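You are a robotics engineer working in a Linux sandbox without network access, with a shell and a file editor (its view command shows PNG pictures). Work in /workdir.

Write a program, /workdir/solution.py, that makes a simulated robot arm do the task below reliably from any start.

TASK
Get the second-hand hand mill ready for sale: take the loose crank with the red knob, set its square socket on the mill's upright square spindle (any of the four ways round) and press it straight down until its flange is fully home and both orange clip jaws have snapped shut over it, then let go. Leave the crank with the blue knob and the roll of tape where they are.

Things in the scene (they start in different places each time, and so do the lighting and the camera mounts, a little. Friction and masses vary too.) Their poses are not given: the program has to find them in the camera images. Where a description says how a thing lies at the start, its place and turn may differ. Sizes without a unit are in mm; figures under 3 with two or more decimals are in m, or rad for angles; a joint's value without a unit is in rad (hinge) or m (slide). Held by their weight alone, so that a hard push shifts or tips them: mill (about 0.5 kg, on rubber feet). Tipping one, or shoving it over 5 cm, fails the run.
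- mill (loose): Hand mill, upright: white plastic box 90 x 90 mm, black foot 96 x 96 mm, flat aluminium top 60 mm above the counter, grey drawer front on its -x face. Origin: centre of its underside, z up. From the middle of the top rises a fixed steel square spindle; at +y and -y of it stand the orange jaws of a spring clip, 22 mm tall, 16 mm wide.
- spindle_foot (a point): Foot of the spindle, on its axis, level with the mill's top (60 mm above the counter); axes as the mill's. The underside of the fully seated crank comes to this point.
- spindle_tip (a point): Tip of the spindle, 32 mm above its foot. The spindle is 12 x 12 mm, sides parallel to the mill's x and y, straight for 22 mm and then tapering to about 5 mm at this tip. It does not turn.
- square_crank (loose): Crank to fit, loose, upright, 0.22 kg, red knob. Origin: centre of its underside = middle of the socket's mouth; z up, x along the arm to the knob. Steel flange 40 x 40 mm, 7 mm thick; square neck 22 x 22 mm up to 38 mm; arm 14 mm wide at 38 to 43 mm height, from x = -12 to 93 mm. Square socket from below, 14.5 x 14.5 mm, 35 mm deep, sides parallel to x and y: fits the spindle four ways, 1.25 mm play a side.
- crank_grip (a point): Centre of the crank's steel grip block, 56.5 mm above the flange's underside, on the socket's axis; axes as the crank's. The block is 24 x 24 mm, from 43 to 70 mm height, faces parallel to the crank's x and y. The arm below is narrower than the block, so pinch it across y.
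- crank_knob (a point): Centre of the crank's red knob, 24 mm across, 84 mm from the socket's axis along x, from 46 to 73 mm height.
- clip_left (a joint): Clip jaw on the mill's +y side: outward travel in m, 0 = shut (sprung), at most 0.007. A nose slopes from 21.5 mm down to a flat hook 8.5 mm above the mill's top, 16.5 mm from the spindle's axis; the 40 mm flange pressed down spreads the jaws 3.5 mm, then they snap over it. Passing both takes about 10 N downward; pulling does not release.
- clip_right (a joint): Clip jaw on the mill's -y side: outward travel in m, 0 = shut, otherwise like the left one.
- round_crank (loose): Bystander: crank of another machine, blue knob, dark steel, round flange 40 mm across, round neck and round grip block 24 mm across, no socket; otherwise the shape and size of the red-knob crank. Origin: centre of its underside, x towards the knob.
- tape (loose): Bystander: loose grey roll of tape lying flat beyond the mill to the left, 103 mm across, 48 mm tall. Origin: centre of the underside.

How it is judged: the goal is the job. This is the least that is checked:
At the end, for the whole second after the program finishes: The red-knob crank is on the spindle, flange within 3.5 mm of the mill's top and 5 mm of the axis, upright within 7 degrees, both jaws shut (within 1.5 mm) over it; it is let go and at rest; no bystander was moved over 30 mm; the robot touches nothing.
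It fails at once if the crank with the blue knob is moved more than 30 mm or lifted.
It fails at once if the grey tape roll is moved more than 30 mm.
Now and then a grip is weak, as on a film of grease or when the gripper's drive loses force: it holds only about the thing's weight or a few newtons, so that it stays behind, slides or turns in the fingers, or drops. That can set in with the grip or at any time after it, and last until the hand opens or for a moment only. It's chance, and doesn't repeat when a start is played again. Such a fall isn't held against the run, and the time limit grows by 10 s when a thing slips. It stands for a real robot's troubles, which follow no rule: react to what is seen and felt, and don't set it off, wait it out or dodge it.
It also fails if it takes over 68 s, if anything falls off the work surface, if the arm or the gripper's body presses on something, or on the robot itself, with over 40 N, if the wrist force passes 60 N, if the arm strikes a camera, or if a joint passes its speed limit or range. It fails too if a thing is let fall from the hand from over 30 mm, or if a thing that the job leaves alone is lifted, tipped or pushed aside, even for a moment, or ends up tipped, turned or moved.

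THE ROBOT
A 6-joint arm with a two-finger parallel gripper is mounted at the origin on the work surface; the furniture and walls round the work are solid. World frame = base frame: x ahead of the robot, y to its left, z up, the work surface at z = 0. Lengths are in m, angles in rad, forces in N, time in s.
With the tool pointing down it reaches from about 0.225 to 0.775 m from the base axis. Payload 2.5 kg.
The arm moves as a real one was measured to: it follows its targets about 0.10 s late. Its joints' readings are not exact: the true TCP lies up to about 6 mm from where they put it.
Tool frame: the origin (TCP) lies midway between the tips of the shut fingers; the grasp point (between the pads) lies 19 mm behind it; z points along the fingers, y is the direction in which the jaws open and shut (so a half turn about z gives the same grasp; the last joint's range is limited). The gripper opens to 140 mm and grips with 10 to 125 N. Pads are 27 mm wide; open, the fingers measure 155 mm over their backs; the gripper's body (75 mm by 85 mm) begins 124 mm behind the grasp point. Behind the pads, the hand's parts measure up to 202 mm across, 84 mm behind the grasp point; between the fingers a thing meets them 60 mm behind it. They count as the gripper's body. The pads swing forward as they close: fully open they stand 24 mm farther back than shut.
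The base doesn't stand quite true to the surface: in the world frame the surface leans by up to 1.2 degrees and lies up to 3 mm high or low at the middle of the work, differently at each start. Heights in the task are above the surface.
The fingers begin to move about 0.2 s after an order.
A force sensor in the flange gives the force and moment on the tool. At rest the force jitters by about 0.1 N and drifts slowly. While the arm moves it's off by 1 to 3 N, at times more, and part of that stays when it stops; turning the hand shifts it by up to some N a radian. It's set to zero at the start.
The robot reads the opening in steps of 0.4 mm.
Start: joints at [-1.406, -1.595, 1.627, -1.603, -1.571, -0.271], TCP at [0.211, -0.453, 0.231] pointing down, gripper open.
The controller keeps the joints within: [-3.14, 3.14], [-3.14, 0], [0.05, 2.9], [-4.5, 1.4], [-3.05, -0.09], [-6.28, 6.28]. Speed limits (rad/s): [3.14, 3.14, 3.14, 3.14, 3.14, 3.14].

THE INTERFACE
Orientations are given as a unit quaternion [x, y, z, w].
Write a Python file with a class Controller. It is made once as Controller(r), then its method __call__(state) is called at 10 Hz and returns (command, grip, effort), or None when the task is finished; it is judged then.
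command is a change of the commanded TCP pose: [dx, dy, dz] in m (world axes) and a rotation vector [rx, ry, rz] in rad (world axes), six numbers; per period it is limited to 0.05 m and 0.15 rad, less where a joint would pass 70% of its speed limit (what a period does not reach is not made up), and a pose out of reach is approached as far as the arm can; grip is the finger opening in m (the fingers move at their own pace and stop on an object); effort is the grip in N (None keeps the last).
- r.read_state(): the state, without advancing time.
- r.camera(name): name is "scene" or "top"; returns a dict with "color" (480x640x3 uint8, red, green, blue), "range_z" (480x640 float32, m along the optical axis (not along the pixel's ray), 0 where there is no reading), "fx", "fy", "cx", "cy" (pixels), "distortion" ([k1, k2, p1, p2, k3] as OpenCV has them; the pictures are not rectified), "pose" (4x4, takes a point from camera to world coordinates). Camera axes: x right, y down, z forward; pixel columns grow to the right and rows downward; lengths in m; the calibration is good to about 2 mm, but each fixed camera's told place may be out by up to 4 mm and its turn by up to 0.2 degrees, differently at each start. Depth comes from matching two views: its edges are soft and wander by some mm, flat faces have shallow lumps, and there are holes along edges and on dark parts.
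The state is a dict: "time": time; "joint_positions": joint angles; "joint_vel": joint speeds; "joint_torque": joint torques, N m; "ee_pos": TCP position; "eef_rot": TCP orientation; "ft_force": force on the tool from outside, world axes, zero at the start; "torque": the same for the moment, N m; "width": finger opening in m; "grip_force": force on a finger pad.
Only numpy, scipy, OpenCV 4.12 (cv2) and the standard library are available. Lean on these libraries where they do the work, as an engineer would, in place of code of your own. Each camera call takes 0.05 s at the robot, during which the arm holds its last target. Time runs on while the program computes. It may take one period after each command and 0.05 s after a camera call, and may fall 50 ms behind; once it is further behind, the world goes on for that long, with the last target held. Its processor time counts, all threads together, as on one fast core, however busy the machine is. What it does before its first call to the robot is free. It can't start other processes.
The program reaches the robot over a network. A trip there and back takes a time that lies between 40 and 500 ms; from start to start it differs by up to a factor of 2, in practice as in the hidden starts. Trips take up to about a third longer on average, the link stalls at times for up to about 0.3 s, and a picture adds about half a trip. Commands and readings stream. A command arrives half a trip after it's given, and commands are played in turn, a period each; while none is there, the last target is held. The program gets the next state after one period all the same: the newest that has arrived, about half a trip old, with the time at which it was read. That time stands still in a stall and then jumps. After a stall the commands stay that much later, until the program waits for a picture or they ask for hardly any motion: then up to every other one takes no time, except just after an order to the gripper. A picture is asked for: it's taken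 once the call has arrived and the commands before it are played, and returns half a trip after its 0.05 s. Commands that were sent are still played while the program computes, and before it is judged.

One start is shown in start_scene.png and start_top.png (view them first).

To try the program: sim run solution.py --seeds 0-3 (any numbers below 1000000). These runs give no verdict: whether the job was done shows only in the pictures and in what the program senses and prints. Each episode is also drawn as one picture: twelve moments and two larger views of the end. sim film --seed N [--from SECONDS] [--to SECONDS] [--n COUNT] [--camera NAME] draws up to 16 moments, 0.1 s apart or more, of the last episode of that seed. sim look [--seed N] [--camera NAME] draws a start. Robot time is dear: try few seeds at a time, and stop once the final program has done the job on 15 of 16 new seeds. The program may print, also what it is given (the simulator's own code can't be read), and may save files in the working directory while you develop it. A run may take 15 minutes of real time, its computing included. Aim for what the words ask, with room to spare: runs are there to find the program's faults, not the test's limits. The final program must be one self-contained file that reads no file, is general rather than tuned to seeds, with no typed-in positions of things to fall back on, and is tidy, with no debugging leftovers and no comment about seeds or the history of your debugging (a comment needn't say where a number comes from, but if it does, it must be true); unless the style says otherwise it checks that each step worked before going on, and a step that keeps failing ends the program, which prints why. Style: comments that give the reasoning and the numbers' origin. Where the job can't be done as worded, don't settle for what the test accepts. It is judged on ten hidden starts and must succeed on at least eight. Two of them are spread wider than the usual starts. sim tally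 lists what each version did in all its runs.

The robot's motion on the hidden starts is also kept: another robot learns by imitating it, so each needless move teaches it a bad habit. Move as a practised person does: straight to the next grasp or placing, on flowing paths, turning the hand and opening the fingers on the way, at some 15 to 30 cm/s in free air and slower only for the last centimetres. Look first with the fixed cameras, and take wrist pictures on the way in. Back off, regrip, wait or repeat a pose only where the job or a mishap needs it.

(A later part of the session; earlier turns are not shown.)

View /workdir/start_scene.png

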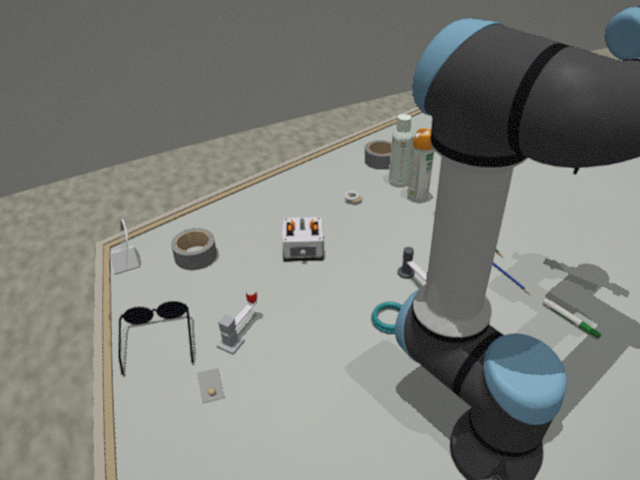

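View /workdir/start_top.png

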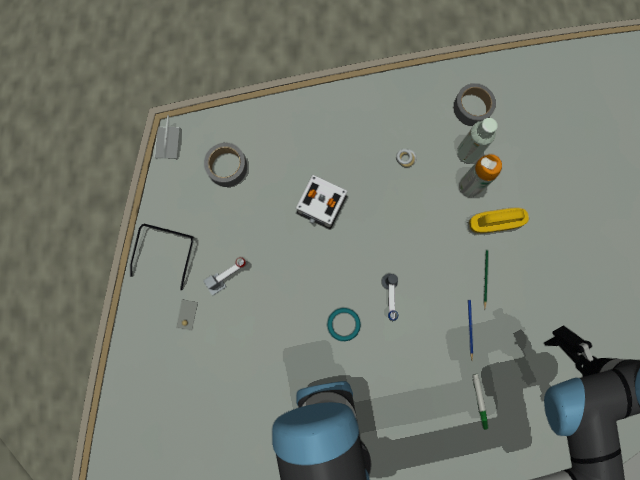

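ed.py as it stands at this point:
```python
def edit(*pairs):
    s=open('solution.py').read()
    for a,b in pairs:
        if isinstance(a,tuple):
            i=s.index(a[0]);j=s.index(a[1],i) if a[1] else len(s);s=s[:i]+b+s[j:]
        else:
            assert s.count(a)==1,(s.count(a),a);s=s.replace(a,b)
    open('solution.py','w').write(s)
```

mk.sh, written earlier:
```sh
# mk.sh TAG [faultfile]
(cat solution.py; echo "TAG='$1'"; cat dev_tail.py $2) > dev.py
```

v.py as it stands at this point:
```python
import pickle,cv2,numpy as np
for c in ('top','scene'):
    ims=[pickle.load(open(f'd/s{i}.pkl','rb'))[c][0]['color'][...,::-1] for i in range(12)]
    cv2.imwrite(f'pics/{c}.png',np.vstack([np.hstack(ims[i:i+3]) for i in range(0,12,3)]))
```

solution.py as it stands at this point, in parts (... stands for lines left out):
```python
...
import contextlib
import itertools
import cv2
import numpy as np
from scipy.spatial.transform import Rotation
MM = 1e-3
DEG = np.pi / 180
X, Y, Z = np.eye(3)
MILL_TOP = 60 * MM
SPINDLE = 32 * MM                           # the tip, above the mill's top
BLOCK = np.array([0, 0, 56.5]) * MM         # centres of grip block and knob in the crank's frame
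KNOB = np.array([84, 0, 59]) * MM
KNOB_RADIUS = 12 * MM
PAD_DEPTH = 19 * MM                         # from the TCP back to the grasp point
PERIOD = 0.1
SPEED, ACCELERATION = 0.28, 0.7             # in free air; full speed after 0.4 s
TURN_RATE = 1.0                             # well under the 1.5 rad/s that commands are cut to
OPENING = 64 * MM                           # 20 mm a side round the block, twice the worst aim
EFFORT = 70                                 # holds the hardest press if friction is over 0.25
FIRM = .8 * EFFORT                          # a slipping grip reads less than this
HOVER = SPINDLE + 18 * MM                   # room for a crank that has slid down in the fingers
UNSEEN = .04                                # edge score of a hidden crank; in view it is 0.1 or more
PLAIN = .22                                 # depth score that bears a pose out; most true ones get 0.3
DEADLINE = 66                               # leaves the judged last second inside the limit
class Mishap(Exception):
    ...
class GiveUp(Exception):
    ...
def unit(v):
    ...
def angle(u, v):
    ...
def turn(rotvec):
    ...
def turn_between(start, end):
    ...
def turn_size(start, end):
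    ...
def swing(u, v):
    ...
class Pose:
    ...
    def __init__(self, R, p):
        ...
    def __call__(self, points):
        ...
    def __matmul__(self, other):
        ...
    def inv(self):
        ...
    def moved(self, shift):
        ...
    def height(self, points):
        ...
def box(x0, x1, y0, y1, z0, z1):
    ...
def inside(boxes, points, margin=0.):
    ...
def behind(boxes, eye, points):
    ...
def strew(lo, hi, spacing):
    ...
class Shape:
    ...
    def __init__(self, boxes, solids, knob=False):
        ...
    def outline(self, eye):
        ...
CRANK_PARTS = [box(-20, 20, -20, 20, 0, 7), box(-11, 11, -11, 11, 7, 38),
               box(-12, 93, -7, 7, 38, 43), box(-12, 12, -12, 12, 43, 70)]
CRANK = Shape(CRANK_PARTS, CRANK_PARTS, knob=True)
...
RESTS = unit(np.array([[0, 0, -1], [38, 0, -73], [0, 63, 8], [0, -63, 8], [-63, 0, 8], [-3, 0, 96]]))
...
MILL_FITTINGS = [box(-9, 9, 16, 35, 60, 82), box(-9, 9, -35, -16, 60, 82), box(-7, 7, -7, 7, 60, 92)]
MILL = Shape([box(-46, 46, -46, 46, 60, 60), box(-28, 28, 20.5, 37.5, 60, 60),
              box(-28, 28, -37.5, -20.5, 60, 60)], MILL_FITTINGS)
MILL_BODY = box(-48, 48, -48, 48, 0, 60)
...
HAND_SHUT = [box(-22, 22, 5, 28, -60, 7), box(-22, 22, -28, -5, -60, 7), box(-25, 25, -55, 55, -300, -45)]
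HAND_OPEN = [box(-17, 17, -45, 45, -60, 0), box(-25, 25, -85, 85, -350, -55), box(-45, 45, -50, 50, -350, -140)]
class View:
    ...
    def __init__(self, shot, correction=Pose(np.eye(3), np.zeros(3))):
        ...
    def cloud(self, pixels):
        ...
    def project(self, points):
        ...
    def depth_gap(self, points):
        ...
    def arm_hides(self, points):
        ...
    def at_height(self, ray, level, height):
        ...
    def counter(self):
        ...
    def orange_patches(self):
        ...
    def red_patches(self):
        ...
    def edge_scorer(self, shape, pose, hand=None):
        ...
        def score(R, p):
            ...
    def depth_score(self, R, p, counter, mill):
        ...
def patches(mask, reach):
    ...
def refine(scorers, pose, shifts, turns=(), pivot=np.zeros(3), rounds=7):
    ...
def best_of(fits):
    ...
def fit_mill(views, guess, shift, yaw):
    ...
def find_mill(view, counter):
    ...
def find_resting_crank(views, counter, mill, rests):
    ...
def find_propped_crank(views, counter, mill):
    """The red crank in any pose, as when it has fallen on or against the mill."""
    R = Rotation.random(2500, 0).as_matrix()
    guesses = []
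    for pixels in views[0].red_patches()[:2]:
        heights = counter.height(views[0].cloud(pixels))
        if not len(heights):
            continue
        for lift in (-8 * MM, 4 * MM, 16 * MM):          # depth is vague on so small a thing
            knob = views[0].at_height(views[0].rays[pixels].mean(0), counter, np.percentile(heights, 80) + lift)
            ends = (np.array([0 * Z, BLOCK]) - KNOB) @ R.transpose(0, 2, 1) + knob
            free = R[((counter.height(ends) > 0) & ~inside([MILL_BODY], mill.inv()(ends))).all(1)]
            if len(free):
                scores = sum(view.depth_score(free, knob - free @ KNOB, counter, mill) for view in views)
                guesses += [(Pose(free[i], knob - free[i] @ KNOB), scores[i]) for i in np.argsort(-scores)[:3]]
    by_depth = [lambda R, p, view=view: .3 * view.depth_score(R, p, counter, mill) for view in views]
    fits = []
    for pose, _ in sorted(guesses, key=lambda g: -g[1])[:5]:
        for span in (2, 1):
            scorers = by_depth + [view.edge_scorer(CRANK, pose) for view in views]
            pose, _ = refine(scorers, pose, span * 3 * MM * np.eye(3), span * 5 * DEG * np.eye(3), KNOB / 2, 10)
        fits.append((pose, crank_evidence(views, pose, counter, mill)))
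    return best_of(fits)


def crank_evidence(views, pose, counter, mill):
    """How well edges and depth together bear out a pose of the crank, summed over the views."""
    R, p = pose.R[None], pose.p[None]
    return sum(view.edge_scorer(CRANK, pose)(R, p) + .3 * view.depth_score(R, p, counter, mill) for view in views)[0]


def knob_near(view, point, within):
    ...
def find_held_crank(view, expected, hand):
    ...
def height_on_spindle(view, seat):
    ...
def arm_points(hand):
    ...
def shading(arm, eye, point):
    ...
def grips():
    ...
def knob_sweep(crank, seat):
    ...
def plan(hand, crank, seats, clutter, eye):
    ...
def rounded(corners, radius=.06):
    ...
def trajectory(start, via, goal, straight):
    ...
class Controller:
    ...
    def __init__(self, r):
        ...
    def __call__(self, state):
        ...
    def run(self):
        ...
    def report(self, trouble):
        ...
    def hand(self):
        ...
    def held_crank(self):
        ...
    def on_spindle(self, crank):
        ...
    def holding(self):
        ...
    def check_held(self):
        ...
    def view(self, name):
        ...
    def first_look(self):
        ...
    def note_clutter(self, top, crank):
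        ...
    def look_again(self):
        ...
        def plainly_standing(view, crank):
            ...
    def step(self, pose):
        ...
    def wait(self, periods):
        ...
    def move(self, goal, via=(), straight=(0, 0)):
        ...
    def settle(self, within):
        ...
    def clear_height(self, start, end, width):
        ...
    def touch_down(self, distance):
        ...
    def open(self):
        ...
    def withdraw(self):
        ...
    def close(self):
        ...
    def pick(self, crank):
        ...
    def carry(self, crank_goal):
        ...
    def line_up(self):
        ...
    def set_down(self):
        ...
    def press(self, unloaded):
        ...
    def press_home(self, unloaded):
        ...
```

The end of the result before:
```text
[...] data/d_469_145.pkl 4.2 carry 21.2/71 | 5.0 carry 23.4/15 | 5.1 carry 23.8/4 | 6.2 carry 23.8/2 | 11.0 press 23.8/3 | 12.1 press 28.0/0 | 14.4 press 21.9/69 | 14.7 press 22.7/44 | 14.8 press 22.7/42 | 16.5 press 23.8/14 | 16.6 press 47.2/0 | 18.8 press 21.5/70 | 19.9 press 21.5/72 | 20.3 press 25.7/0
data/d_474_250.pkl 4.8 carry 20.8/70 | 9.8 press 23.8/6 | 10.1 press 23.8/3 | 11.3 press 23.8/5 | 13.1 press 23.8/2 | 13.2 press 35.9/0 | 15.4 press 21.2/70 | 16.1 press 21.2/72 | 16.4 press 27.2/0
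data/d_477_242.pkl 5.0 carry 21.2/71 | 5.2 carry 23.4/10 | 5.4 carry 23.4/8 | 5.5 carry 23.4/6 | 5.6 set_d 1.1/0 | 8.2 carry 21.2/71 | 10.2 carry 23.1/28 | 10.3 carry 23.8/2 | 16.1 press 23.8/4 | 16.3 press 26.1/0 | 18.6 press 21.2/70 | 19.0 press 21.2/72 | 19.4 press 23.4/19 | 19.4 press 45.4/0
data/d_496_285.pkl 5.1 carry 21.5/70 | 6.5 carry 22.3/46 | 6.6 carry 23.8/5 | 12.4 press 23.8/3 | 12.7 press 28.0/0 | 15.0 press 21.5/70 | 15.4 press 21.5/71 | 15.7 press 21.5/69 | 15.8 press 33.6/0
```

```bash
cd /workdir; cat > t9.py <<'E'
from solution import *;import pickle,glob
np.set_printoptions(suppress=True,precision=1)
S=[{n:d[n][0] for n in('top','scene')} for d in(pickle.load(open(f'd/s{i}.pkl','rb')) for i in range(12))]
S+=[{p['name']:p['shot'] for p in pickle.load(open(f,'rb'))[1][:2]} for f in sorted(glob.glob('data/[bd]_*'))]
class R:
    def camera(s,n): o=dict(d[n]);o['color']=np.clip(o['color']*np.array(g)+b,0,255).astype('u1');return o
for i,d in enumerate(S):
    o=[];ref=None
    for g,b in[(1,0),(.6,0),(1.5,0),([1.12,1,.85],0),([.88,1,1.12],0),(.8,25)]:
        c=Controller(R())
        try: k=c.first_look()
        except GiveUp as e: o.append(str(e)[-12:]);continue
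        ref=ref or (k,c.mill);o.append('%.1f/%.1f'%(np.linalg.norm(k.p-ref[0].p)*1e3,np.linalg.norm(c.mill.p-ref[1].p)*1e3))
    v=View(d['top']);print(i,o,[len(p[0]) for p in v.red_patches()],[len(p[0]) for p in v.orange_patches()])
E
python3 t9.py; awk 'length>110' solution.py; sed -n '/^class Controller/,$p' solution.py
```

```text
0 ['0.0/0.0', '0.2/0.2', '1.2/1.1', '0.2/0.1', '0.1/0.1', '0.1/0.1'] [43] [1131, 448, 280, 115, 96, 46, 30, 25, 6]
1 ['0.0/0.0', '0.1/0.1', '0.2/0.1', '0.1/0.2', '0.1/0.1', '0.2/0.1'] [31] [5070, 1140, 448, 116, 38, 8, 6]
2 ['0.0/0.0', '0.2/0.1', '0.4/0.4', '0.2/0.0', '0.1/0.0', '0.2/0.0'] [35] [3223, 1106, 437, 113, 50, 15, 6]
3 ['0.0/0.0', '0.1/0.1', '0.2/0.1', '0.2/0.1', '0.1/0.0', '0.1/0.1'] [30] [1110, 422, 105, 11, 11, 9, 7, 6]
4 ['0.0/0.0', '0.2/0.0', '0.7/0.8', '2.2/0.0', '0.9/0.1', '0.1/0.1'] [29] [636, 440, 322, 108, 16, 6]
5 ['0.0/0.0', '0.2/0.0', '11.4/11.5', '0.1/0.1', '0.1/0.1', '0.1/0.0'] [25] [4921, 415, 224, 106, 19, 19, 10, 7, 6]
6 ['0.0/0.0', '0.1/0.1', '10.7/10.7', '0.1/0.0', '0.1/0.0', '0.1/0.1'] [19] [392, 343, 145, 96, 67, 9, 8]
7 ['0.0/0.0', '0.1/0.1', '0.9/0.9', '0.0/0.1', '0.1/0.0', '0.1/0.0'] [38] [1525, 692, 432, 113, 13, 12]
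8 ['0.0/0.0', '0.0/0.0', '0.8/0.9', '0.0/0.0', '0.2/0.1', '0.2/0.1'] [31] [5175, 435, 304, 112, 37, 24, 15, 8, 6]
9 ['0.0/0.0', '0.3/0.1', '0.5/0.4', '0.1/0.0', '0.1/0.1', '0.1/0.1'] [27] [2303, 653, 415, 108, 12, 11, 7, 6]
10 ['0.0/0.0', '0.1/0.1', '1.5/1.7', '0.1/0.0', '0.1/0.0', '0.1/0.0'] [29] [3076, 1090, 416, 107, 69, 6]
11 ['0.0/0.0', '0.2/0.1', '0.1/0.0', '0.2/0.0', '0.2/0.0', '0.2/0.1'] [18] [1671, 1124, 444, 117, 25, 9]
12 ['0.0/0.0', '0.1/0.1', '0.5/0.2', '0.2/0.1', '0.1/0.1', '0.3/0.1'] [27] [441, 428, 189, 97, 10, 6]
13 ['0.0/0.0', '0.6/0.1', '1.0/0.7', '0.1/0.1', '0.0/0.1', '0.1/0.1'] [27] [1103, 428, 101]
14 ['0.0/0.0', '0.2/0.2', '0.4/0.4', '1.6/0.1', '0.0/0.1', '0.1/0.1'] [23] [5026, 1148, 433, 102, 27, 15, 13, 7, 7, 6]
15 ['0.0/0.0', '0.1/0.1', '0.2/0.0', '0.0/0.0', '2.8/0.1', '0.0/0.0'] [40] [3987, 1148, 445, 140, 123, 113, 8]
16 ['0.0/0.0', '0.1/0.1', '0.7/0.6', '0.2/0.0', '0.1/0.1', '0.3/0.1'] [18] [505, 418, 107, 15, 8, 6, 6, 6]
17 ['0.0/0.0', '1.6/0.1', '0.4/0.3', '0.7/0.2', '0.1/0.2', '1.6/0.1'] [25] [430, 410, 107, 69, 38, 19, 18, 17, 12, 11]
18 ['0.0/0.0', '0.1/0.1', '0.6/0.5', '0.1/0.1', '0.1/0.1', '0.1/0.1'] [31] [2509, 1097, 425, 110, 31, 23, 6]
19 ['0.0/0.0', '0.2/0.1', '0.6/0.7', '0.2/0.1', '0.1/0.1', '0.1/0.1'] [50] [987, 400, 115, 104, 67, 47, 27, 18, 11]
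20 ['0.0/0.0', '0.2/0.2', '0.4/0.4', '1.6/0.1', '0.0/0.1', '0.1/0.1'] [23] [5026, 1148, 433, 102, 27, 15, 13, 7, 7, 6]
21 ['0.0/0.0', '2.8/0.0', '0.6/0.6', '2.8/0.0', '2.8/0.0', '2.8/0.0'] [28] [722, 400, 102, 13, 8]
22 ['0.0/0.0', '0.1/0.0', '0.3/0.3', '0.1/0.1', '1.1/0.1', '0.2/0.1'] [29] [4816, 413, 315, 109, 26, 12, 8, 7, 6]
23 ['0.0/0.0', '0.3/0.0', '0.2/0.2', '0.3/0.0', '0.4/0.0', '0.3/0.1'] [24] [1090, 881, 421, 101, 76, 13]
HAND_OPEN = [box(-17, 17, -45, 45, -60, 0), box(-25, 25, -85, 85, -350, -55), box(-45, 45, -50, 50, -350, -140)]
            knob = views[0].at_height(views[0].rays[pixels].mean(0), counter, np.percentile(heights, 80) + lift)
                guesses += [(Pose(free[i], knob - free[i] @ KNOB), scores[i]) for i in np.argsort(-scores)[:3]]
            pose, _ = refine(scorers, pose, span * 3 * MM * np.eye(3), span * 5 * DEG * np.eye(3), KNOB / 2, 10)
    return sum(view.edge_scorer(CRANK, pose)(R, p) + .3 * view.depth_score(R, p, counter, mill) for view in views)[0]
    guesses = [refine([view.edge_scorer(CRANK, expected, hand)], expected, [14 * MM * right, 14 * MM * down])[0]]
class Controller:
    """The job is written as generators that yield one command per period."""

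    def __init__(self, r):
        self.r = r
        self.state = None
        self.target = None          # the commanded hand pose
        self.opening = OPENING
        self.corrections = {}       # per camera, into the frame that both agree on
        self.counter = self.mill = self.clutter = self.eye = None
        self.free_spot = None       # where the crank first stood
        self.seat = None            # the crank's pose when home
        self.grip = None            # the hand's pose in the crank's frame
        self.aloft = False          # the crank was lifted and has not been let go
        self.job = self.run()

    def __call__(self, state):
        self.state = state
        try:
            if state["time"] > DEADLINE:
                raise GiveUp("out of time")
            return next(self.job, None)
        except GiveUp as reason:
            print(f"Stopped: {reason}.")
            return None

    def run(self):
        self.target = self.hand()
        crank = self.free_spot = self.first_look()
        for attempt in range(5):
            try:
                if attempt:
                    yield from self.set_down()
                    crank = yield from self.look_again()
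                unloaded = yield from self.pick(crank)
                if not self.on_spindle(crank):
                    yield from self.carry(self.seat.moved(HOVER * self.seat.z))
                    unloaded = yield from self.line_up()
                yield from self.press_home(unloaded)
                print("Done: the crank is home and clipped.")
                return
            except Mishap as mishap:
                self.report(mishap)
        with contextlib.suppress(Mishap):
            yield from self.set_down()
        raise GiveUp("five attempts went wrong")

    def report(self, trouble):
        print(f"At {self.state['time']:.1f} s: {trouble}.")

    # Sensing

    def hand(self):
        return Pose(Rotation.from_quat(self.state["eef_rot"]).as_matrix(), self.state["ee_pos"])

    def held_crank(self):
        return self.hand() @ self.grip.inv()

    def on_spindle(self, crank):
        """Threaded on, and perhaps clipped already, so not to be lifted. Once the jaws can catch the
        flange, the socket's play lets it lean by 7 degrees at most."""
        foot = self.mill.inv()(crank.p)
        return np.hypot(*foot[:2]) < 9 * MM and angle(crank.z, self.mill.z) < 11 * DEG

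    def holding(self):
        return self.opening == 0 and self.state["width"] > 15 * MM      # the block reads 19 to 24 mm

    def check_held(self):
        if not self.holding():
            raise Mishap("the crank slipped out of the fingers")

    def view(self, name):
        return View(self.r.camera(name), self.corrections[name])

    def first_look(self):
        """Find counter, mill and crank. The two cameras err independently, so each is moved to
        put counter and mill at the mean of what they saw."""
        shots = {name: self.r.camera(name) for name in ("top", "scene")}
        top, scene = View(shots["top"]), View(shots["scene"])
        counters = top.counter(), scene.counter()
        from_top, score = find_mill(top, counters[0])
        if score < .2:
            raise GiveUp("the top camera does not see the mill")
        from_scene, score = fit_mill([scene], counters[1] @ counters[0].inv() @ from_top, 16 * MM, .5 * DEG)
        if score < .12:
            raise GiveUp("the scene camera does not see the mill where the top camera does")
        self.counter = Pose(swing(Z, counters[0].z + counters[1].z), (from_top.p + from_scene.p) / 2)
        for name, counter, mill in zip(shots, counters, (from_top, from_scene)):
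            self.corrections[name] = self.counter @ Pose(counter.R, mill.p).inv()
        self.mill = self.corrections["top"] @ from_top
        self.eye = scene.pose.p
        top = View(shots["top"], self.corrections["top"])
        crank, score = find_resting_crank([top], self.counter, self.mill, RESTS[:1])
        if score < .2:
            raise GiveUp("the top camera does not see the red-knob crank")
        self.note_clutter(top, crank)
        return crank

    def note_clutter(self, top, crank):
        """Keep the points of what stands on the counter, other than the crank. Depth noise reaches
        about 15 mm, and all that is over 0.22 m is the robot."""
        points = top.cloud(np.s_[::3, ::3])
        heights = self.counter.height(points)
        points = points[(heights > 15 * MM) & (heights < .22)]
        self.clutter = points[~inside([box(-20, 96, -20, 20, 0, 73)], crank.inv()(points), 12 * MM)]

    def look_again(self):
        """Find the crank after a mishap. The arm swings aside, out of the top camera's way, only if
        the scene camera does not plainly see the crank standing on the counter."""
        def plainly_standing(view, crank):
            return (crank is not None and angle(crank.z, self.counter.z) < DEG
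                    and view.depth_score(crank.R[None], crank.p[None], self.counter, self.mill)[0] > PLAIN)

        bearing = min(np.arctan2(pose.p[1], pose.p[0]) for pose in (self.hand(), self.target))
        scene = self.view("scene")
        crank, _ = find_resting_crank([scene], self.counter, self.mill, RESTS)
        if plainly_standing(scene, crank) and not scene.arm_hides(crank(CRANK.faces[:, 0])).any():
            return crank
        for aside in (.6, 1.):
            goal = Pose(swing(self.target.z, -Z) @ self.target.R, turn((bearing - aside) * Z) @ [.42, 0, .26])
            yield from self.move(goal, [np.r_[self.target.p[:2], .26]], (.05, 0))
            yield from self.settle(20 * MM)
            views = self.view("top"), self.view("scene")
            self.mill, _ = best_of([fit_mill(views, self.mill, 2 * MM, 2 * DEG),
                                    fit_mill(views, self.mill, 15 * MM, 10 * DEG)])
            crank, score = find_resting_crank(views, self.counter, self.mill, RESTS)
            if not plainly_standing(views[0], crank):
                propped, propped_score = find_propped_crank(views, self.counter, self.mill)
                if propped_score > 1.15 * score:         # its extra freedom always gains a little
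                    crank, score = propped, propped_score
            if score > .25:
                self.note_clutter(views[0], crank)
                return crank
        raise GiveUp("the crank is not to be seen")

    # Moving

    def step(self, pose):
        command = np.r_[pose.p - self.target.p, turn_between(self.target.R, pose.R)]
        self.target = pose
        return command, self.opening, EFFORT

    def wait(self, periods):
        for _ in range(periods):
            yield self.step(self.target)

    def move(self, goal, via=(), straight=(0, 0)):
        """Move through free air; a force far over the sensor's own wander means it was not free."""
        before = self.state["ft_force"]
        for pose in trajectory(self.target, via, goal, straight):
            if self.aloft:
                self.check_held()
            force = self.state["ft_force"]
            if min(np.linalg.norm(force), np.linalg.norm(force - before)) > 25:
                yield self.step(self.target.moved(np.clip(self.hand().p - self.target.p, -.028, .028)))
                raise Mishap("the hand ran into something")
            yield self.step(pose)

    def settle(self, within):
        """Let the arm, which lags, come up to its target."""
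        for _ in range(15):
            if np.linalg.norm(self.state["ee_pos"] - self.target.p) < within:
                return
            yield self.step(self.target)
        self.target = self.hand()
        raise Mishap("the arm did not reach its target")

    def clear_height(self, start, end, width):
        """The height of the tallest thing within `width` of the line between two places."""
        line, offsets = (end - start)[:2], self.clutter[:, :2] - start[:2]
        along = np.clip(offsets @ line / max(line @ line, 1e-9), 0, 1)
        near = np.linalg.norm(offsets - along[:, None] * line, axis=1) < width
        return self.clutter[near, 2].max(initial=self.counter.p[2])

    def touch_down(self, distance):
        """Lower at 25 mm/s until something bears the hand's load, then take the pressure off."""
        yield from self.settle(3 * MM)
        before = self.state["ft_force"][2]
        for _ in range(round(distance / (2.5 * MM))):
            if self.state["ft_force"][2] - before > 4:
                break
            yield self.step(self.target.moved(-2.5 * MM * Z))
        for _ in range(3):
            if self.state["ft_force"][2] - before > 4:
                yield self.step(self.target.moved((self.hand().p[2] + MM - self.target.p[2]) * Z))
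                return
            yield self.step(self.target)

    def open(self):
        self.opening, self.aloft = OPENING, False
        yield from self.wait(2)                          # the fingers start 0.2 s after the order
        while self.state["width"] < 30 * MM:
            yield self.step(self.target)

    def withdraw(self):
        yield from self.move(self.target.moved(-70 * MM * self.target.z))

    def close(self):
        """Shut the fingers and make sure that they squeeze something as wide as the block.
        Returns the force reading from just before they touched it."""
        for _ in range(2):
            self.opening = 0
            unloaded, ordered = self.state["ft_force"], self.state["time"]
            while self.state["time"] < ordered + 1.1:    # shutting takes about 0.6 s
                yield self.step(self.target)
                if not self.holding():
                    raise Mishap("the fingers shut on nothing")
                if self.state["width"] > 45 * MM:
                    unloaded = self.state["ft_force"]
                elif self.state["width"] < 27 * MM and self.state["grip_force"] > FIRM:
                    return unloaded
            self.report("the grip is not firm")
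            yield from self.open()
        raise Mishap("the fingers got no hold of the block")

    # The steps of the job

    def pick(self, crank):
        seats = [self.mill @ Pose(turn(quarter * 90 * DEG * Z), MILL_TOP * Z) for quarter in range(4)]
        if self.on_spindle(crank):                       # the spindle tells its pose best
            seat = min(seats, key=lambda seat: turn_size(seat.R, crank.R))
            seats, crank = [seat], seat.moved(max(seat.height(crank.p), 0) * seat.z)
        self.grip, self.seat = plan(self.target, crank, seats, self.clutter, self.eye)
        goal = crank @ self.grip
        # Fingertips that go down to the counter have to feel for it.
        feel = 10 * MM if self.counter.height(goal.p) < 20 * MM else 0
        goal = goal.moved(feel * Z)
        if np.linalg.norm((goal.p - self.target.p)[:2]) < .04 and angle(-goal.z, Z) < 25 * DEG:
            entry = goal(-.07 * Z)                       # still above it after a slip
        else:
            entry = goal(-.1 * Z)
            entry[2] = max(entry[2], self.clear_height(self.target.p, entry, .07) + .03)
        yield from self.move(goal, [entry], (0, .06))
        if feel:
            yield from self.touch_down(feel)
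        else:
            yield from self.settle(12 * MM)              # it arrives before the fingers move
        return (yield from self.close())

    def carry(self, crank_goal):
        """Lift the crank over all that stands on the way and bring it down to crank_goal."""
        self.aloft = True
        start, goal = self.target, crank_goal @ self.grip
        lowest = self.clear_height(start.p, goal.p, .06) + 25 * MM
        level = max(lowest + np.linalg.norm(self.grip.p), goal.p[2] + 10 * MM, start.p[2] + 10 * MM)
        yield from self.move(goal, [np.r_[start.p[:2], level], np.r_[goal.p[:2], level]], (.05, .01))

    def line_up(self):
        """Look at the crank above the spindle, learn how it really sits in the hand, and bring the
        socket to just over the tip. If the crank has turned but is held firmly again, the hand
        rights it; otherwise it needs a fresh grip. Returns the force reading in free air."""
        for may_right in (True, False):
            yield from self.settle(1.5 * MM)
            view = self.view("scene")
            self.state = self.r.read_state()
            self.check_held()
            hand, expected, unloaded = self.hand(), self.held_crank(), self.state["ft_force"]
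            seen, score = find_held_crank(view, expected, hand)
            if score < UNSEEN:
                self.report("the held crank is hidden; going by feel")
                seen = expected
            self.grip = seen.inv() @ hand
            if angle(expected.z, seen.z) < 7 * DEG:
                yield from self.move(self.seat.moved((SPINDLE + 5 * MM) * self.seat.z) @ self.grip)
                return unloaded
            upright = self.seat.moved(HOVER * self.seat.z) @ self.grip
            if not may_right or self.state["grip_force"] < FIRM or arm_points(upright) is None:
                break
            yield from self.move(upright)
        raise Mishap("the crank turned in the fingers")

    def set_down(self):
        """Free the hand after a mishap, first standing the crank where it was found if still held."""
        if self.aloft and self.holding():
            yield from self.carry(self.free_spot.moved(20 * MM * Z))
            yield from self.touch_down(30 * MM)
        dropped = self.aloft and not self.holding()
        yield from self.open()
        if not dropped:
            yield from self.withdraw()

    def press(self, unloaded):
        """Lower the crank along the spindle, giving way sideways, until it is stopped.

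        Measured on the way down: the jaws' noses resist from 16 mm up, with 10 to 17 N just before
        they let the flange by at 9 mm; then next to nothing until the mill's top, which is as
        stiff as 9 N/mm. The arm runs on for 0.3 s, so at 10 mm/s a stop overshoots by some 25 N.
        Returns "home", "blocked" (on the spindle's tip) or "short"."""
        up = self.seat.z
        peak, clicked = 0, False
        for _ in range(150):
            self.check_held()
            force = self.state["ft_force"] - unloaded
            load = force @ up
            height = self.seat.height(self.held_crank().p)
            ahead = self.seat.height((self.target @ self.grip.inv()).p)
            peak = max(peak, load)
            clicked |= peak > 4 and load < peak / 2 and 2 * MM < height < 16 * MM
            if height > 21 * MM and load > 7:
                return "blocked"
            if load > (24 if height > 4 * MM else 10 if clicked else 18):
                return "home" if clicked or height < 4 * MM else "short"
            if ahead < -10 * MM:
                break
            side = force - load * up
            # Side force within the sensor's wander, or within friction on the load, is no guidance.
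            give = unit(side) * np.clip((np.linalg.norm(side) - .8 - .3 * max(load, 0)) * .3 * MM, 0, .5 * MM)
            advance = np.interp(ahead / MM, [2, 6, 20], [.6, 1.2, 1.5]) * MM
            # Limiting the lead over the arm limits the force even when the readings stall.
            lead = (np.interp(height / MM, [3, 8], [2.8, 4]) + load / 30) * MM
            advance = np.clip(ahead - height + lead, 0, advance)
            yield self.step(self.target.moved(give - advance * up))
        return "short"

    def press_home(self, unloaded):
        """Press the crank home and let go; feel and picture both have to bear that out."""
        up = self.seat.z
        for _ in range(4):
            outcome = yield from self.press(unloaded)
            relaxed = self.target.moved(up * ((self.hand().p - self.target.p) @ up))
            if outcome == "blocked":
                self.report("the socket missed the spindle")
                # The flange stands on the tip, which tells its true height for the next look.
                crank = self.held_crank()
                self.grip = crank.moved((SPINDLE - self.seat.height(crank.p)) * up).inv() @ self.hand()
                self.aloft = True
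                yield self.step(relaxed.moved(2 * MM * up))
                yield from self.wait(2)
                yield from self.move(relaxed.moved(12 * MM * up))
                unloaded = yield from self.line_up()
                continue
            self.opening = OPENING
            yield self.step(relaxed)
            yield from self.open()
            yield from self.withdraw()
            view = self.view("scene")
            if outcome == "home" and view.arm_hides(self.seat(CRANK.faces[:, 0])).mean() > .4:
                self.report("the arm hides the crank, but it was felt to go home")
                return
            mill, _ = fit_mill([view], self.mill, 5 * MM, 3 * DEG)
            height = height_on_spindle(view, mill @ self.mill.inv() @ self.seat)
            if height is None:
                raise Mishap("the crank is not seen on the spindle")
            if outcome == "home" and height < 4.5 * MM:  # on the jaws' noses it stands over 8.5 mm
                return
            self.report(f"not surely home, {height / MM:.0f} mm up; gripping afresh")
            slid = height - self.seat.height((relaxed @ self.grip.inv()).p)
            yield from self.move(relaxed.moved(slid * up))
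            yield from self.settle(12 * MM)
            unloaded = yield from self.close()
        raise Mishap("the crank will not go home")
```

```bash
cd /workdir; python3 - <<'E'
from ed import edit
edit(
("box(-25, 25, -85, 85, -350, -55), box(-45","box(-25, 25, -85, 85, -350, -55),\n             box(-45"),
('''        for lift in (-8 * MM, 4 * MM, 16 * MM):          # depth is vague on so small a thing
            knob = views[0].at_height(views[0].rays[pixels].mean(0), counter, np.percentile(heights, 80) + lift)
''','''        # Depth is vague on so small a thing, and mostly too low, so three heights are tried.
        for height in np.percentile(heights, 80) + np.array([-8, 4, 16]) * MM:
            knob = views[0].at_height(views[0].rays[pixels].mean(0), counter, height)
'''),
("scores[i]) for i in np.argsort(-scores)[:3]]","scores[i])\n                            for i in np.argsort(-scores)[:3]]"),
('''        for span in (2, 1):''','''        for span in (2 * np.eye(3), np.eye(3)):'''),
("span * 3 * MM * np.eye(3), span * 5 * DEG * np.eye(3)","3 * MM * span, 5 * DEG * span"),
("counter, mill) for view in views)[0]","counter, mill)\n               for view in views)[0]"),
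('''bear out a pose of the crank, summed over the views."""''','''bear out a pose of the crank, summed over the views.
    Depth, being much the coarser, gets the smaller weight."""'''),
("    guesses = [refine([view.edge_scorer(CRANK, expected, hand)], expected, [14 * MM * right, 14 * MM * down])[0]]",
 "    unturned = view.edge_scorer(CRANK, expected, hand)\n    guesses = [refine([unturned], expected, [14 * MM * right, 14 * MM * down])[0]]"),
('''put counter and mill at the mean of what they saw."""''','''put counter and mill at the mean of what they saw. A fit is refused if it scores under about
        half of what true ones do."""'''),
("            if score > .25:\n","            if score > .25:                              # true poses score 0.45 or more\n"),
('''                yield self.step(self.target.moved(np.clip(self.hand().p - self.target.p, -.028, .028)))
''','''                back = self.hand().p - self.target.p     # the arm's lag: up to three periods' way
                for _ in range(3):
                    yield self.step(self.target.moved(back / 3))
'''),
("        self.target = self.hand()\n        raise","        self.target = self.hand()                        # a command that was cut short is not made up\n        raise"),
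(("    def touch_down","    def open"),
'''    def touch_down(self, distance):
        """Lower the hand by at most `distance`, until something bears on it, and take the pressure
        off. At 12 mm/s and never 3.5 mm ahead of the arm, a hard stop stays well under 60 N."""
        yield from self.settle(3 * MM)
        unloaded, floor = self.state["ft_force"][2], self.target.p[2] - distance
        for _ in range(40):
            height, aim = self.hand().p[2], self.target.p[2]
            if self.state["ft_force"][2] - unloaded > 4:
                yield self.step(self.target.moved((height + MM - aim) * Z))
                return
            if height < floor + MM:
                return
            yield self.step(self.target.moved((max(aim - 1.2 * MM, height - 3.5 * MM, floor) - aim) * Z))

'''),
("self.free_spot.moved(20 * MM * Z)","self.free_spot.moved(12 * MM * Z)"),("self.touch_down(30 * MM)","self.touch_down(22 * MM)"),
(("        Measured on the way down","        up = self.seat.z\n        peak"),
'''        Measured on the way down: the jaws' noses begin to resist 16 mm above the mill's top and take
        10 to 17 N just before they let the flange by, at 9 mm. Next to nothing follows until the
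        top, where the force rises by about 9 N/mm. The arm runs on for 0.3 s after a stop, so the
        last millimetres go at 6 mm/s. Returns "home", "blocked" (on the spindle's tip) or "short"."""
'''),
("            if ahead < -10 * MM:\n","            if ahead < -10 * MM:                         # no stop: the fingers are sliding\n"),
)
E
sed -i 's/(1.5,0)/(1.25,0)/; s/for g,b in\[.*\]:/for g,b in[(1,0),(1.25,0)]:/' t9.py; python3 t9.py | cut -d']' -f1 | tr '\n' ' '
cat > f_set.py <<'E'
_lu=_Base.line_up
def line_up(s):
    o=yield from _lu(s)
    if not s.n: s.n=1;raise Mishap('INJECTED')
    return o
Controller.line_up=line_up
E
sh mk.sh e f_set.py; sim run dev.py --seeds 1,23 | grep -v -e drawn -e find_mill -e printed
```

```text
0 ['0.0/0.0', '0.1/0.1' 1 ['0.0/0.0', '0.0/0.1' 2 ['0.0/0.0', '0.1/0.0' 3 ['0.0/0.0', '0.1/0.1' 4 ['0.0/0.0', '0.2/0.1' 5 ['0.0/0.0', '0.2/0.0' 6 ['0.0/0.0', '0.1/0.0' 7 ['0.0/0.0', '0.0/0.1' 8 ['0.0/0.0', '0.3/0.1' 9 ['0.0/0.0', '0.1/0.1' 10 ['0.0/0.0', '0.1/0.1' 11 ['0.0/0.0', '0.1/0.0' 12 ['0.0/0.0', '0.3/0.0' 13 ['0.0/0.0', '0.0/0.0' 14 ['0.0/0.0', '0.0/0.1' 15 ['0.0/0.0', '0.1/0.0' 16 ['0.0/0.0', '0.1/0.1' 17 ['0.0/0.0', '0.1/0.1' 18 ['0.0/0.0', '0.1/0.0' 19 ['0.0/0.0', '0.1/0.1' 20 ['0.0/0.0', '0.0/0.1' 21 ['0.0/0.0', '0.1/0.1' 22 ['0.0/0.0', '0.1/0.1' 23 ['0.0/0.0', '0.1/0.0' seed 1: ran (25.77 s, 0.43 s of it while the program computed)
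  peaks (forces smoothed over 0.04 s; joint_speed as a share of its limit): {'wrist_N': 25.18, 'joint_speed': 0.22}
       find_resting_crank ((array([ 543.8, -271.1,   -1.8]), array([0., 0., 1.])), 0.395)
       find_held_crank (array([ 1.3,  0.2, -2.4]), 2.6, 0.121)
    At 6.0 s: INJECTED.
       find_resting_crank (None, -inf)
       find_resting_crank ((array([ 546.4, -271.5,   -1.8]), array([0., 0., 1.])), 0.438)
       find_held_crank (array([ 0.5, -1.9,  0.3]), 1.4, 0.128)
       press home t 23.0 crank in seat [ 0.   0.4 -0. ]
       height_on_spindle 0
    Done: the crank is home and clipped.
    /workdir/data/e_543_-271.pkl
seed 23: ran (21.87 s, 0.34 s of it while the program computed)
  peaks (forces smoothed over 0.04 s; joint_speed as a share of its limit): {'wrist_N': 36.52, 'joint_speed': 0.23}
       find_resting_crank ((array([509.3, -75.9,   6. ]), array([ 0., -0.,  1.])), 0.391)
       find_held_crank (array([ 0. , -3.9, -0.4]), 1.0, 0.116)
    At 6.4 s: INJECTED.
       find_resting_crank ((array([512.6, -77.4,   6.1]), array([ 0., -0.,  1.])), 0.285)
       find_held_crank (array([ 0.4, -4.2, -1.2]), 0.8, 0.121)
       press home t 19.1 crank in seat [ 0.1 -0.1 -1.3]
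       height_on_spindle 0.5
    Done: the crank is home and clipped.
    /workdir/data/e_509_-75.pkl
2 run
```

```bash
cd /workdir; python3 -c "import solution"; grep -n -i -E "seed|pickle|open\(['\"]|debug" solution.py; md5sum solution.py; sim run solution.py --seeds 100-115 | tee final.txt | grep -v printed
```

```text
3682f62db5820d6b722c1041ec6091fd  solution.py
seed 100: ran (16.47 s, 0.27 s of it while the program computed)
  peaks (forces smoothed over 0.04 s; joint_speed as a share of its limit): {'wrist_N': 17.74, 'joint_speed': 0.38}
    At 5.5 s: the crank slipped out of the fingers.
    Done: the crank is home and clipped.
seed 101: ran (12.56 s, 0.17 s of it while the program computed)
  peaks (forces smoothed over 0.04 s; joint_speed as a share of its limit): {'wrist_N': 26.33, 'joint_speed': 0.34}
    Done: the crank is home and clipped.
seed 102: ran (12.04 s, 0.18 s of it while the program computed)
  peaks (forces smoothed over 0.04 s; joint_speed as a share of its limit): {'wrist_N': 15.71, 'joint_speed': 0.22}
    Done: the crank is home and clipped.
seed 103: ran (13.01 s, 0.17 s of it while the program computed)
  peaks (forces smoothed over 0.04 s; joint_speed as a share of its limit): {'wrist_N': 14.21, 'joint_speed': 0.46}
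    Done: the crank is home and clipped.
seed 104: ran (12.25 s, 0.18 s of it while the program computed)
  peaks (forces smoothed over 0.04 s; joint_speed as a share of its limit): {'wrist_N': 14.01, 'joint_speed': 0.38}
    Done: the crank is home and clipped.
seed 105: ran (12.28 s, 0.12 s of it while the program computed)
  peaks (forces smoothed over 0.04 s; joint_speed as a share of its limit): {'wrist_N': 16.87, 'joint_speed': 0.4}
    Done: the crank is home and clipped.
seed 106: ran (13.27 s, 0.16 s of it while the program computed)
  peaks (forces smoothed over 0.04 s; joint_speed as a share of its limit): {'wrist_N': 21.49, 'joint_speed': 0.23}
    Done: the crank is home and clipped.
seed 107: ran (11.49 s, 0.14 s of it while the program computed)
  peaks (forces smoothed over 0.04 s; joint_speed as a share of its limit): {'wrist_N': 15.4, 'joint_speed': 0.21}
    Done: the crank is home and clipped.
seed 108: ran (12.77 s, 0.17 s of it while the program computed)
  peaks (forces smoothed over 0.04 s; joint_speed as a share of its limit): {'wrist_N': 16.99, 'joint_speed': 0.34}
    Done: the crank is home and clipped.
seed 109: ran (12.88 s, 0.13 s of it while the program computed)
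  peaks (forces smoothed over 0.04 s; joint_speed as a share of its limit): {'wrist_N': 15.95, 'joint_speed': 0.28}
    Done: the crank is home and clipped.
seed 110: ran (13.47 s, 0.17 s of it while the program computed)
  peaks (forces smoothed over 0.04 s; joint_speed as a share of its limit): {'wrist_N': 14.97, 'joint_speed': 0.25}
    Done: the crank is home and clipped.
seed 111: ran (13.09 s, 0.16 s of it while the program computed)
  peaks (forces smoothed over 0.04 s; joint_speed as a share of its limit): {'wrist_N': 19.7, 'joint_speed': 0.31}
    Done: the crank is home and clipped.
seed 112: ran (12.87 s, 0.18 s of it while the program computed)
  peaks (forces smoothed over 0.04 s; joint_speed as a share of its limit): {'wrist_N': 15.06, 'joint_speed': 0.35}
    Done: the crank is home and clipped.
seed 113: ran (12.18 s, 0.16 s of it while the program computed)
  peaks (forces smoothed over 0.04 s; joint_speed as a share of its limit): {'wrist_N': 17.22, 'joint_speed': 0.22}
    Done: the crank is home and clipped.
seed 114: ran (13.74 s, 0.18 s of it while the program computed)
  peaks (forces smoothed over 0.04 s; joint_speed as a share of its limit): {'wrist_N': 22.59, 'joint_speed': 0.26}
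    Done: the crank is home and clipped.
seed 115: ran (12.23 s, 0.12 s of it while the program computed)
  peaks (forces smoothed over 0.04 s; joint_speed as a share of its limit): {'wrist_N': 14.47, 'joint_speed': 0.21}
    Done: the crank is home and clipped.
seed 100 drawn, picture: /workdir/pics/film_60_100.png
seed 101 drawn, picture: /workdir/pics/film_60_101.png
seed 102 drawn, picture: /workdir/pics/film_60_102.png
seed 103 drawn, picture: /workdir/pics/film_60_103.png
seed 104 drawn, picture: /workdir/pics/film_60_104.png
seed 105 drawn, picture: /workdir/pics/film_60_105.png
seed 106 drawn, picture: /workdir/pics/film_60_106.png
seed 107 drawn, picture: /workdir/pics/film_60_107.png
seed 108 drawn, picture: /workdir/pics/film_60_108.png
seed 109 drawn, picture: /workdir/pics/film_60_109.png
seed 110 drawn, picture: /workdir/pics/film_60_110.png
seed 111 drawn, picture: /workdir/pics/film_60_111.png
seed 112 drawn, picture: /workdir/pics/film_60_112.png
seed 113 drawn, picture: /workdir/pics/film_60_113.png
seed 114 drawn, picture: /workdir/pics/film_60_114.png
seed 115 drawn, picture: /workdir/pics/film_60_115.png
16 run
```

```bash
cd /workdir; python3 - <<'E'
import cv2,numpy as np,draw
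a=[];b=[]
for s in range(100,116):
    im=cv2.imread(f'pics/film_60_{s}.png');e=cv2.resize(im[820:970,790:950],None,fx=3,fy=3,interpolation=cv2.INTER_CUBIC);cv2.putText(e,str(s),(5,25),0,.8,(0,255,255),2);a.append(e)
    b.append(cv2.resize(np.hstack([im[60:200,30:220],im[510:650,930:1120]]),None,fx=1.3,fy=1.3))
draw.sheet(a,4,'pics/ends.png');draw.sheet(b,4,'pics/ba.png')
E
sim tally
```

View /workdir/pics/ends.png

View /workdir/pics/ba.png

```text
version 1, grab.py: 12 runs, on seeds 0-11; peak wrist force 0 N, highest fall 0 mm, largest shift of a thing to be left alone 0 mm
version 2, e1.py: 4 runs, on seeds 0-3; peak wrist force 31 N, highest fall 0 mm, largest shift of a thing to be left alone 0 mm
version 3, dev.py: 8 runs, on seeds 4-11; peak wrist force 39 N, highest fall 18 mm, largest shift of a thing to be left alone 0 mm
version 4, dev.py: 6 runs, on seeds 12-17; peak wrist force 30 N, highest fall 88 mm, largest shift of a thing to be left alone 0 mm
version 5, dev.py: 6 runs, on seeds 17-22; peak wrist force 20 N, highest fall 0 mm, largest shift of a thing to be left alone 0 mm
version 6, dev.py: 6 runs, on seeds 17-22; peak wrist force 29 N, highest fall 1 mm, largest shift of a thing to be left alone 0 mm
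version 7, dev.py: 2 runs, on seeds 1,23; peak wrist force 36 N, highest fall 0 mm, largest shift of a thing to be left alone 0 mm
version 8, solution.py as it stands: 16 runs, on seeds 100-115; peak wrist force 26 N, highest fall 0 mm, largest shift of a thing to be left alone 0 mm
```

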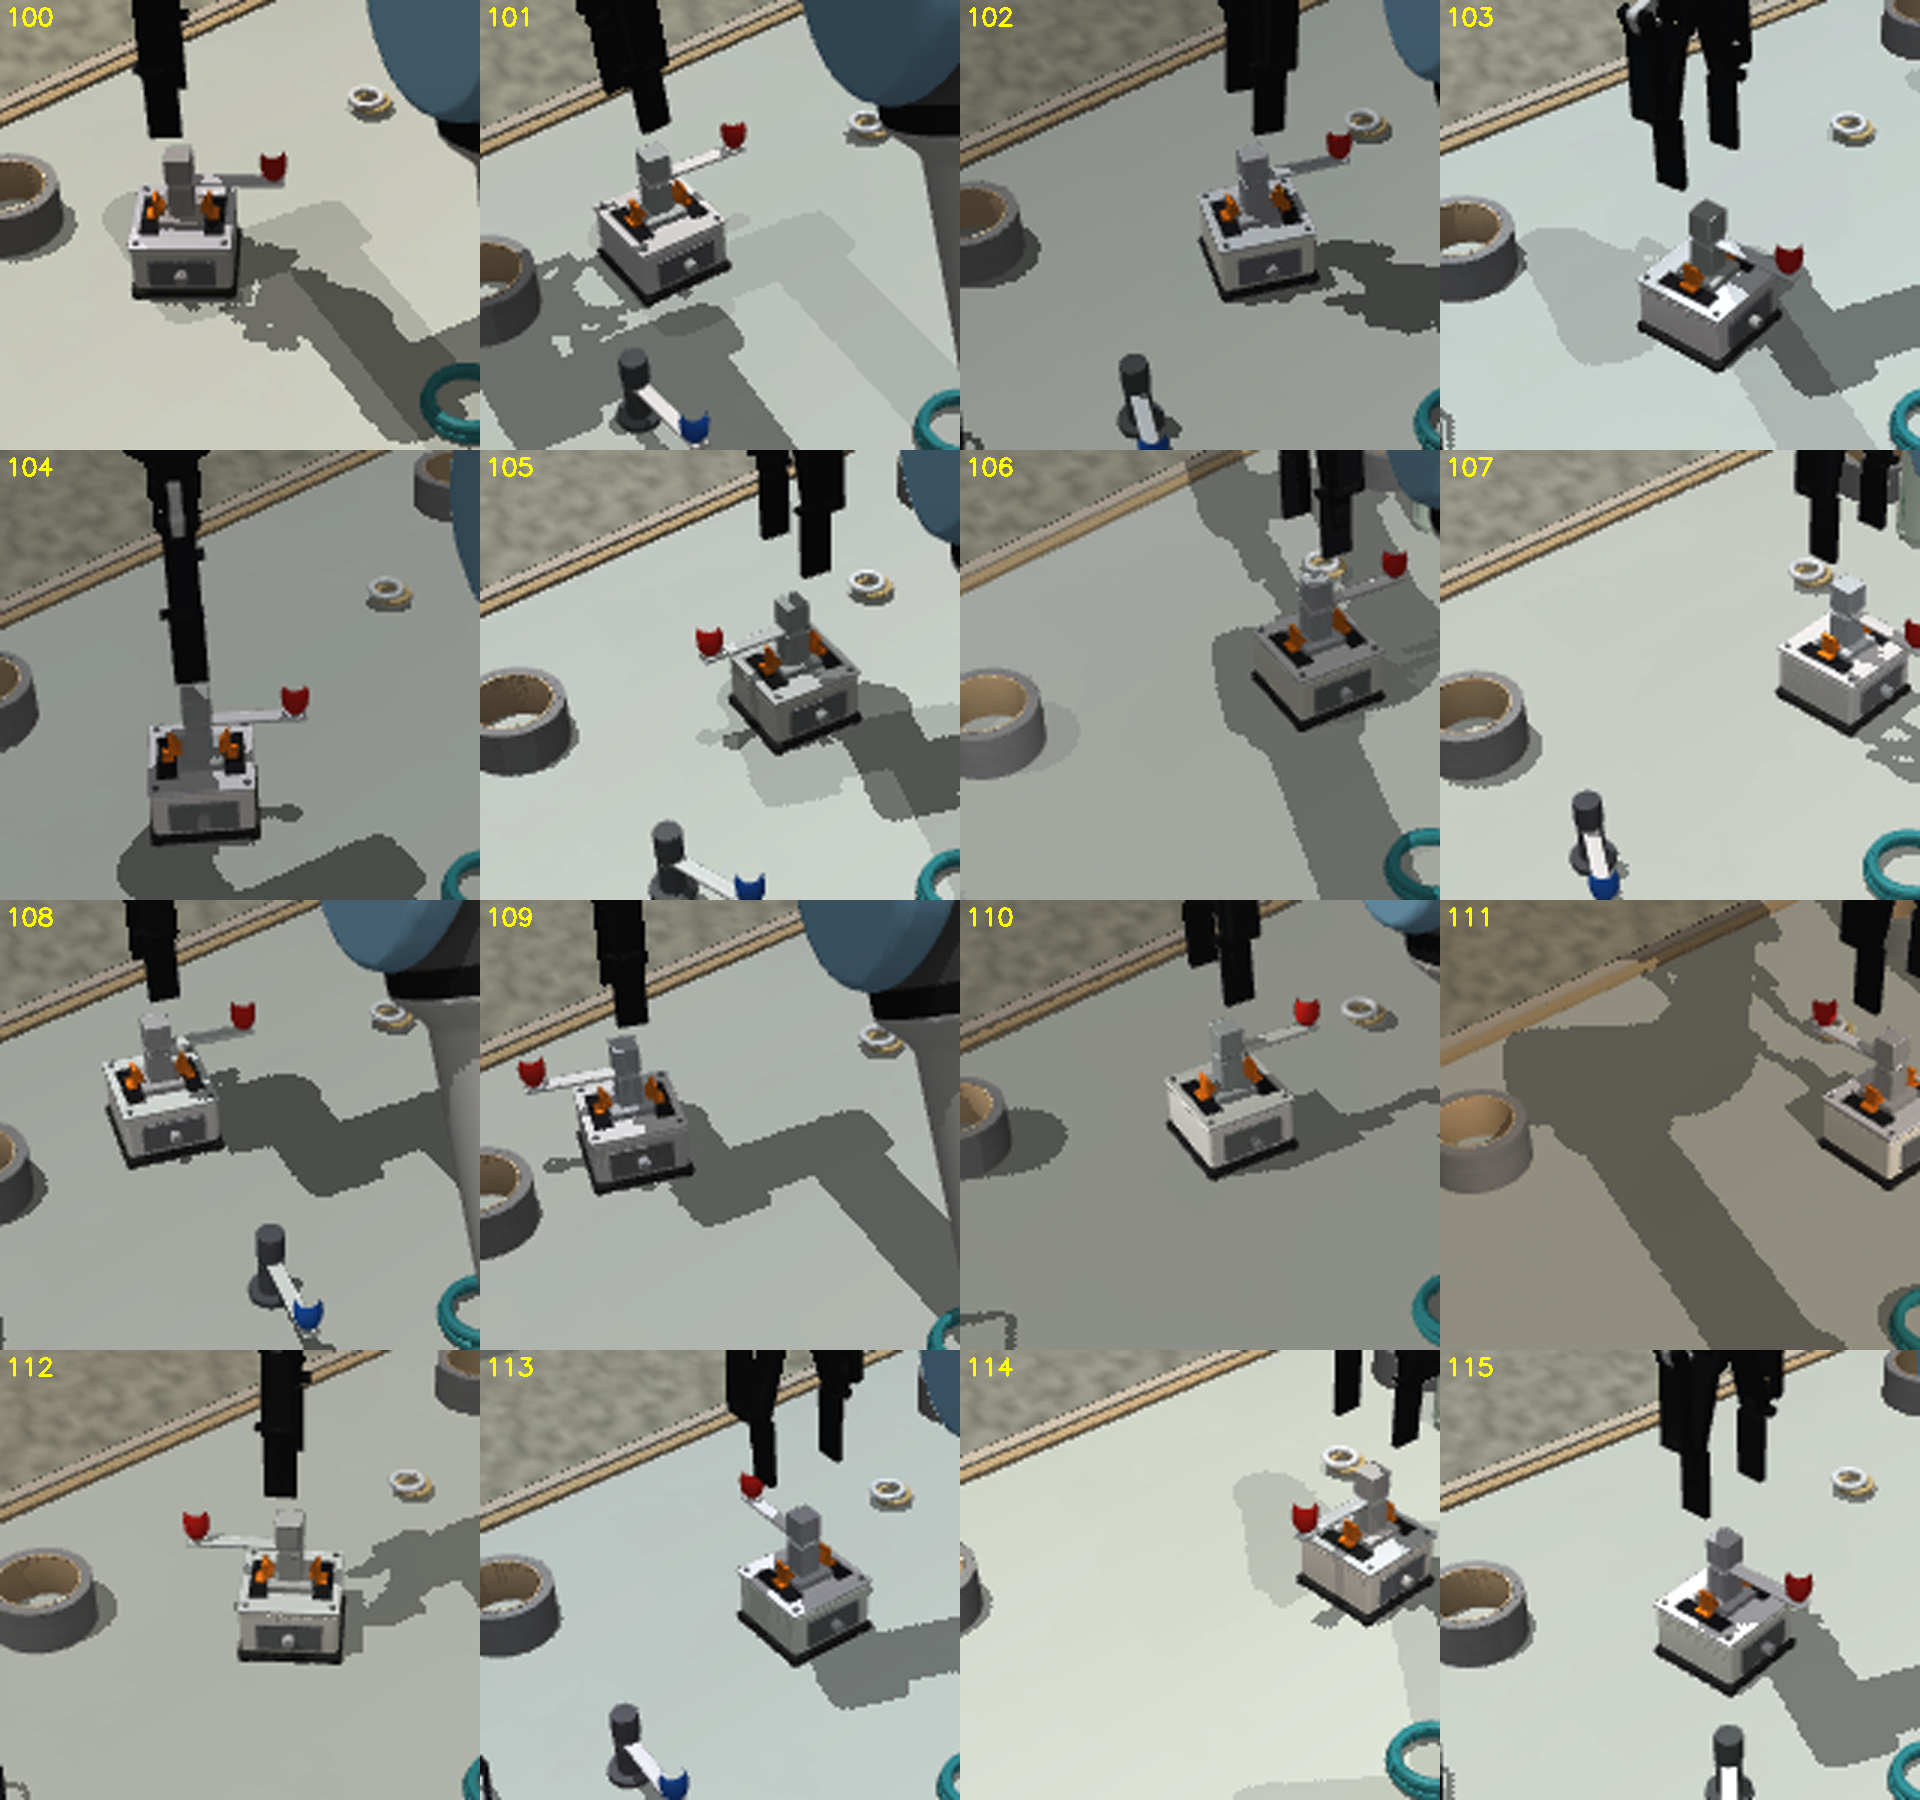

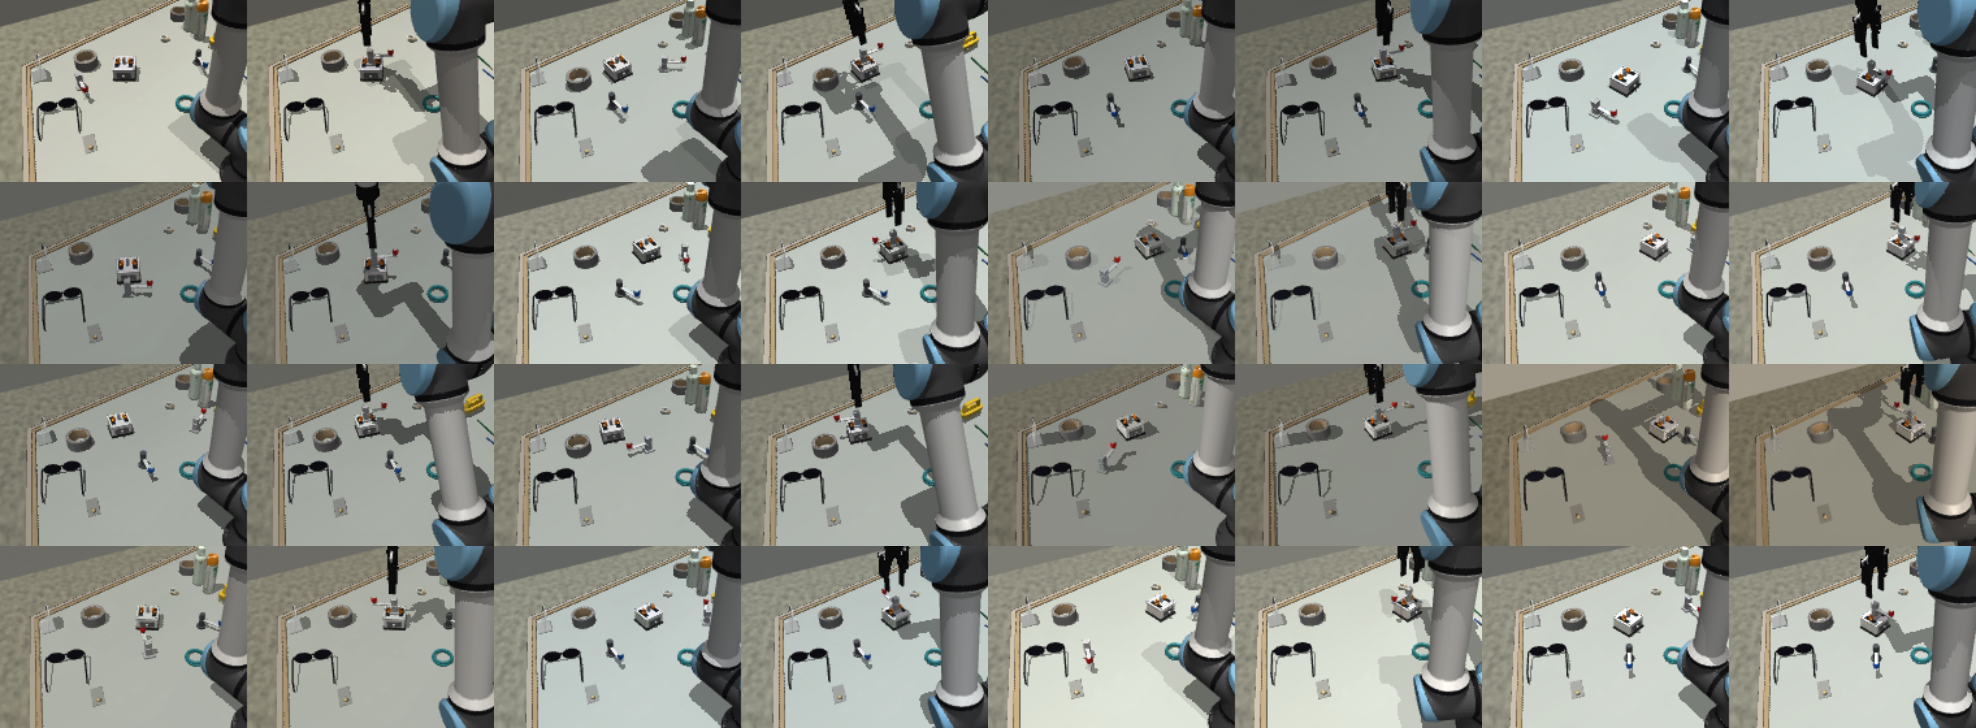

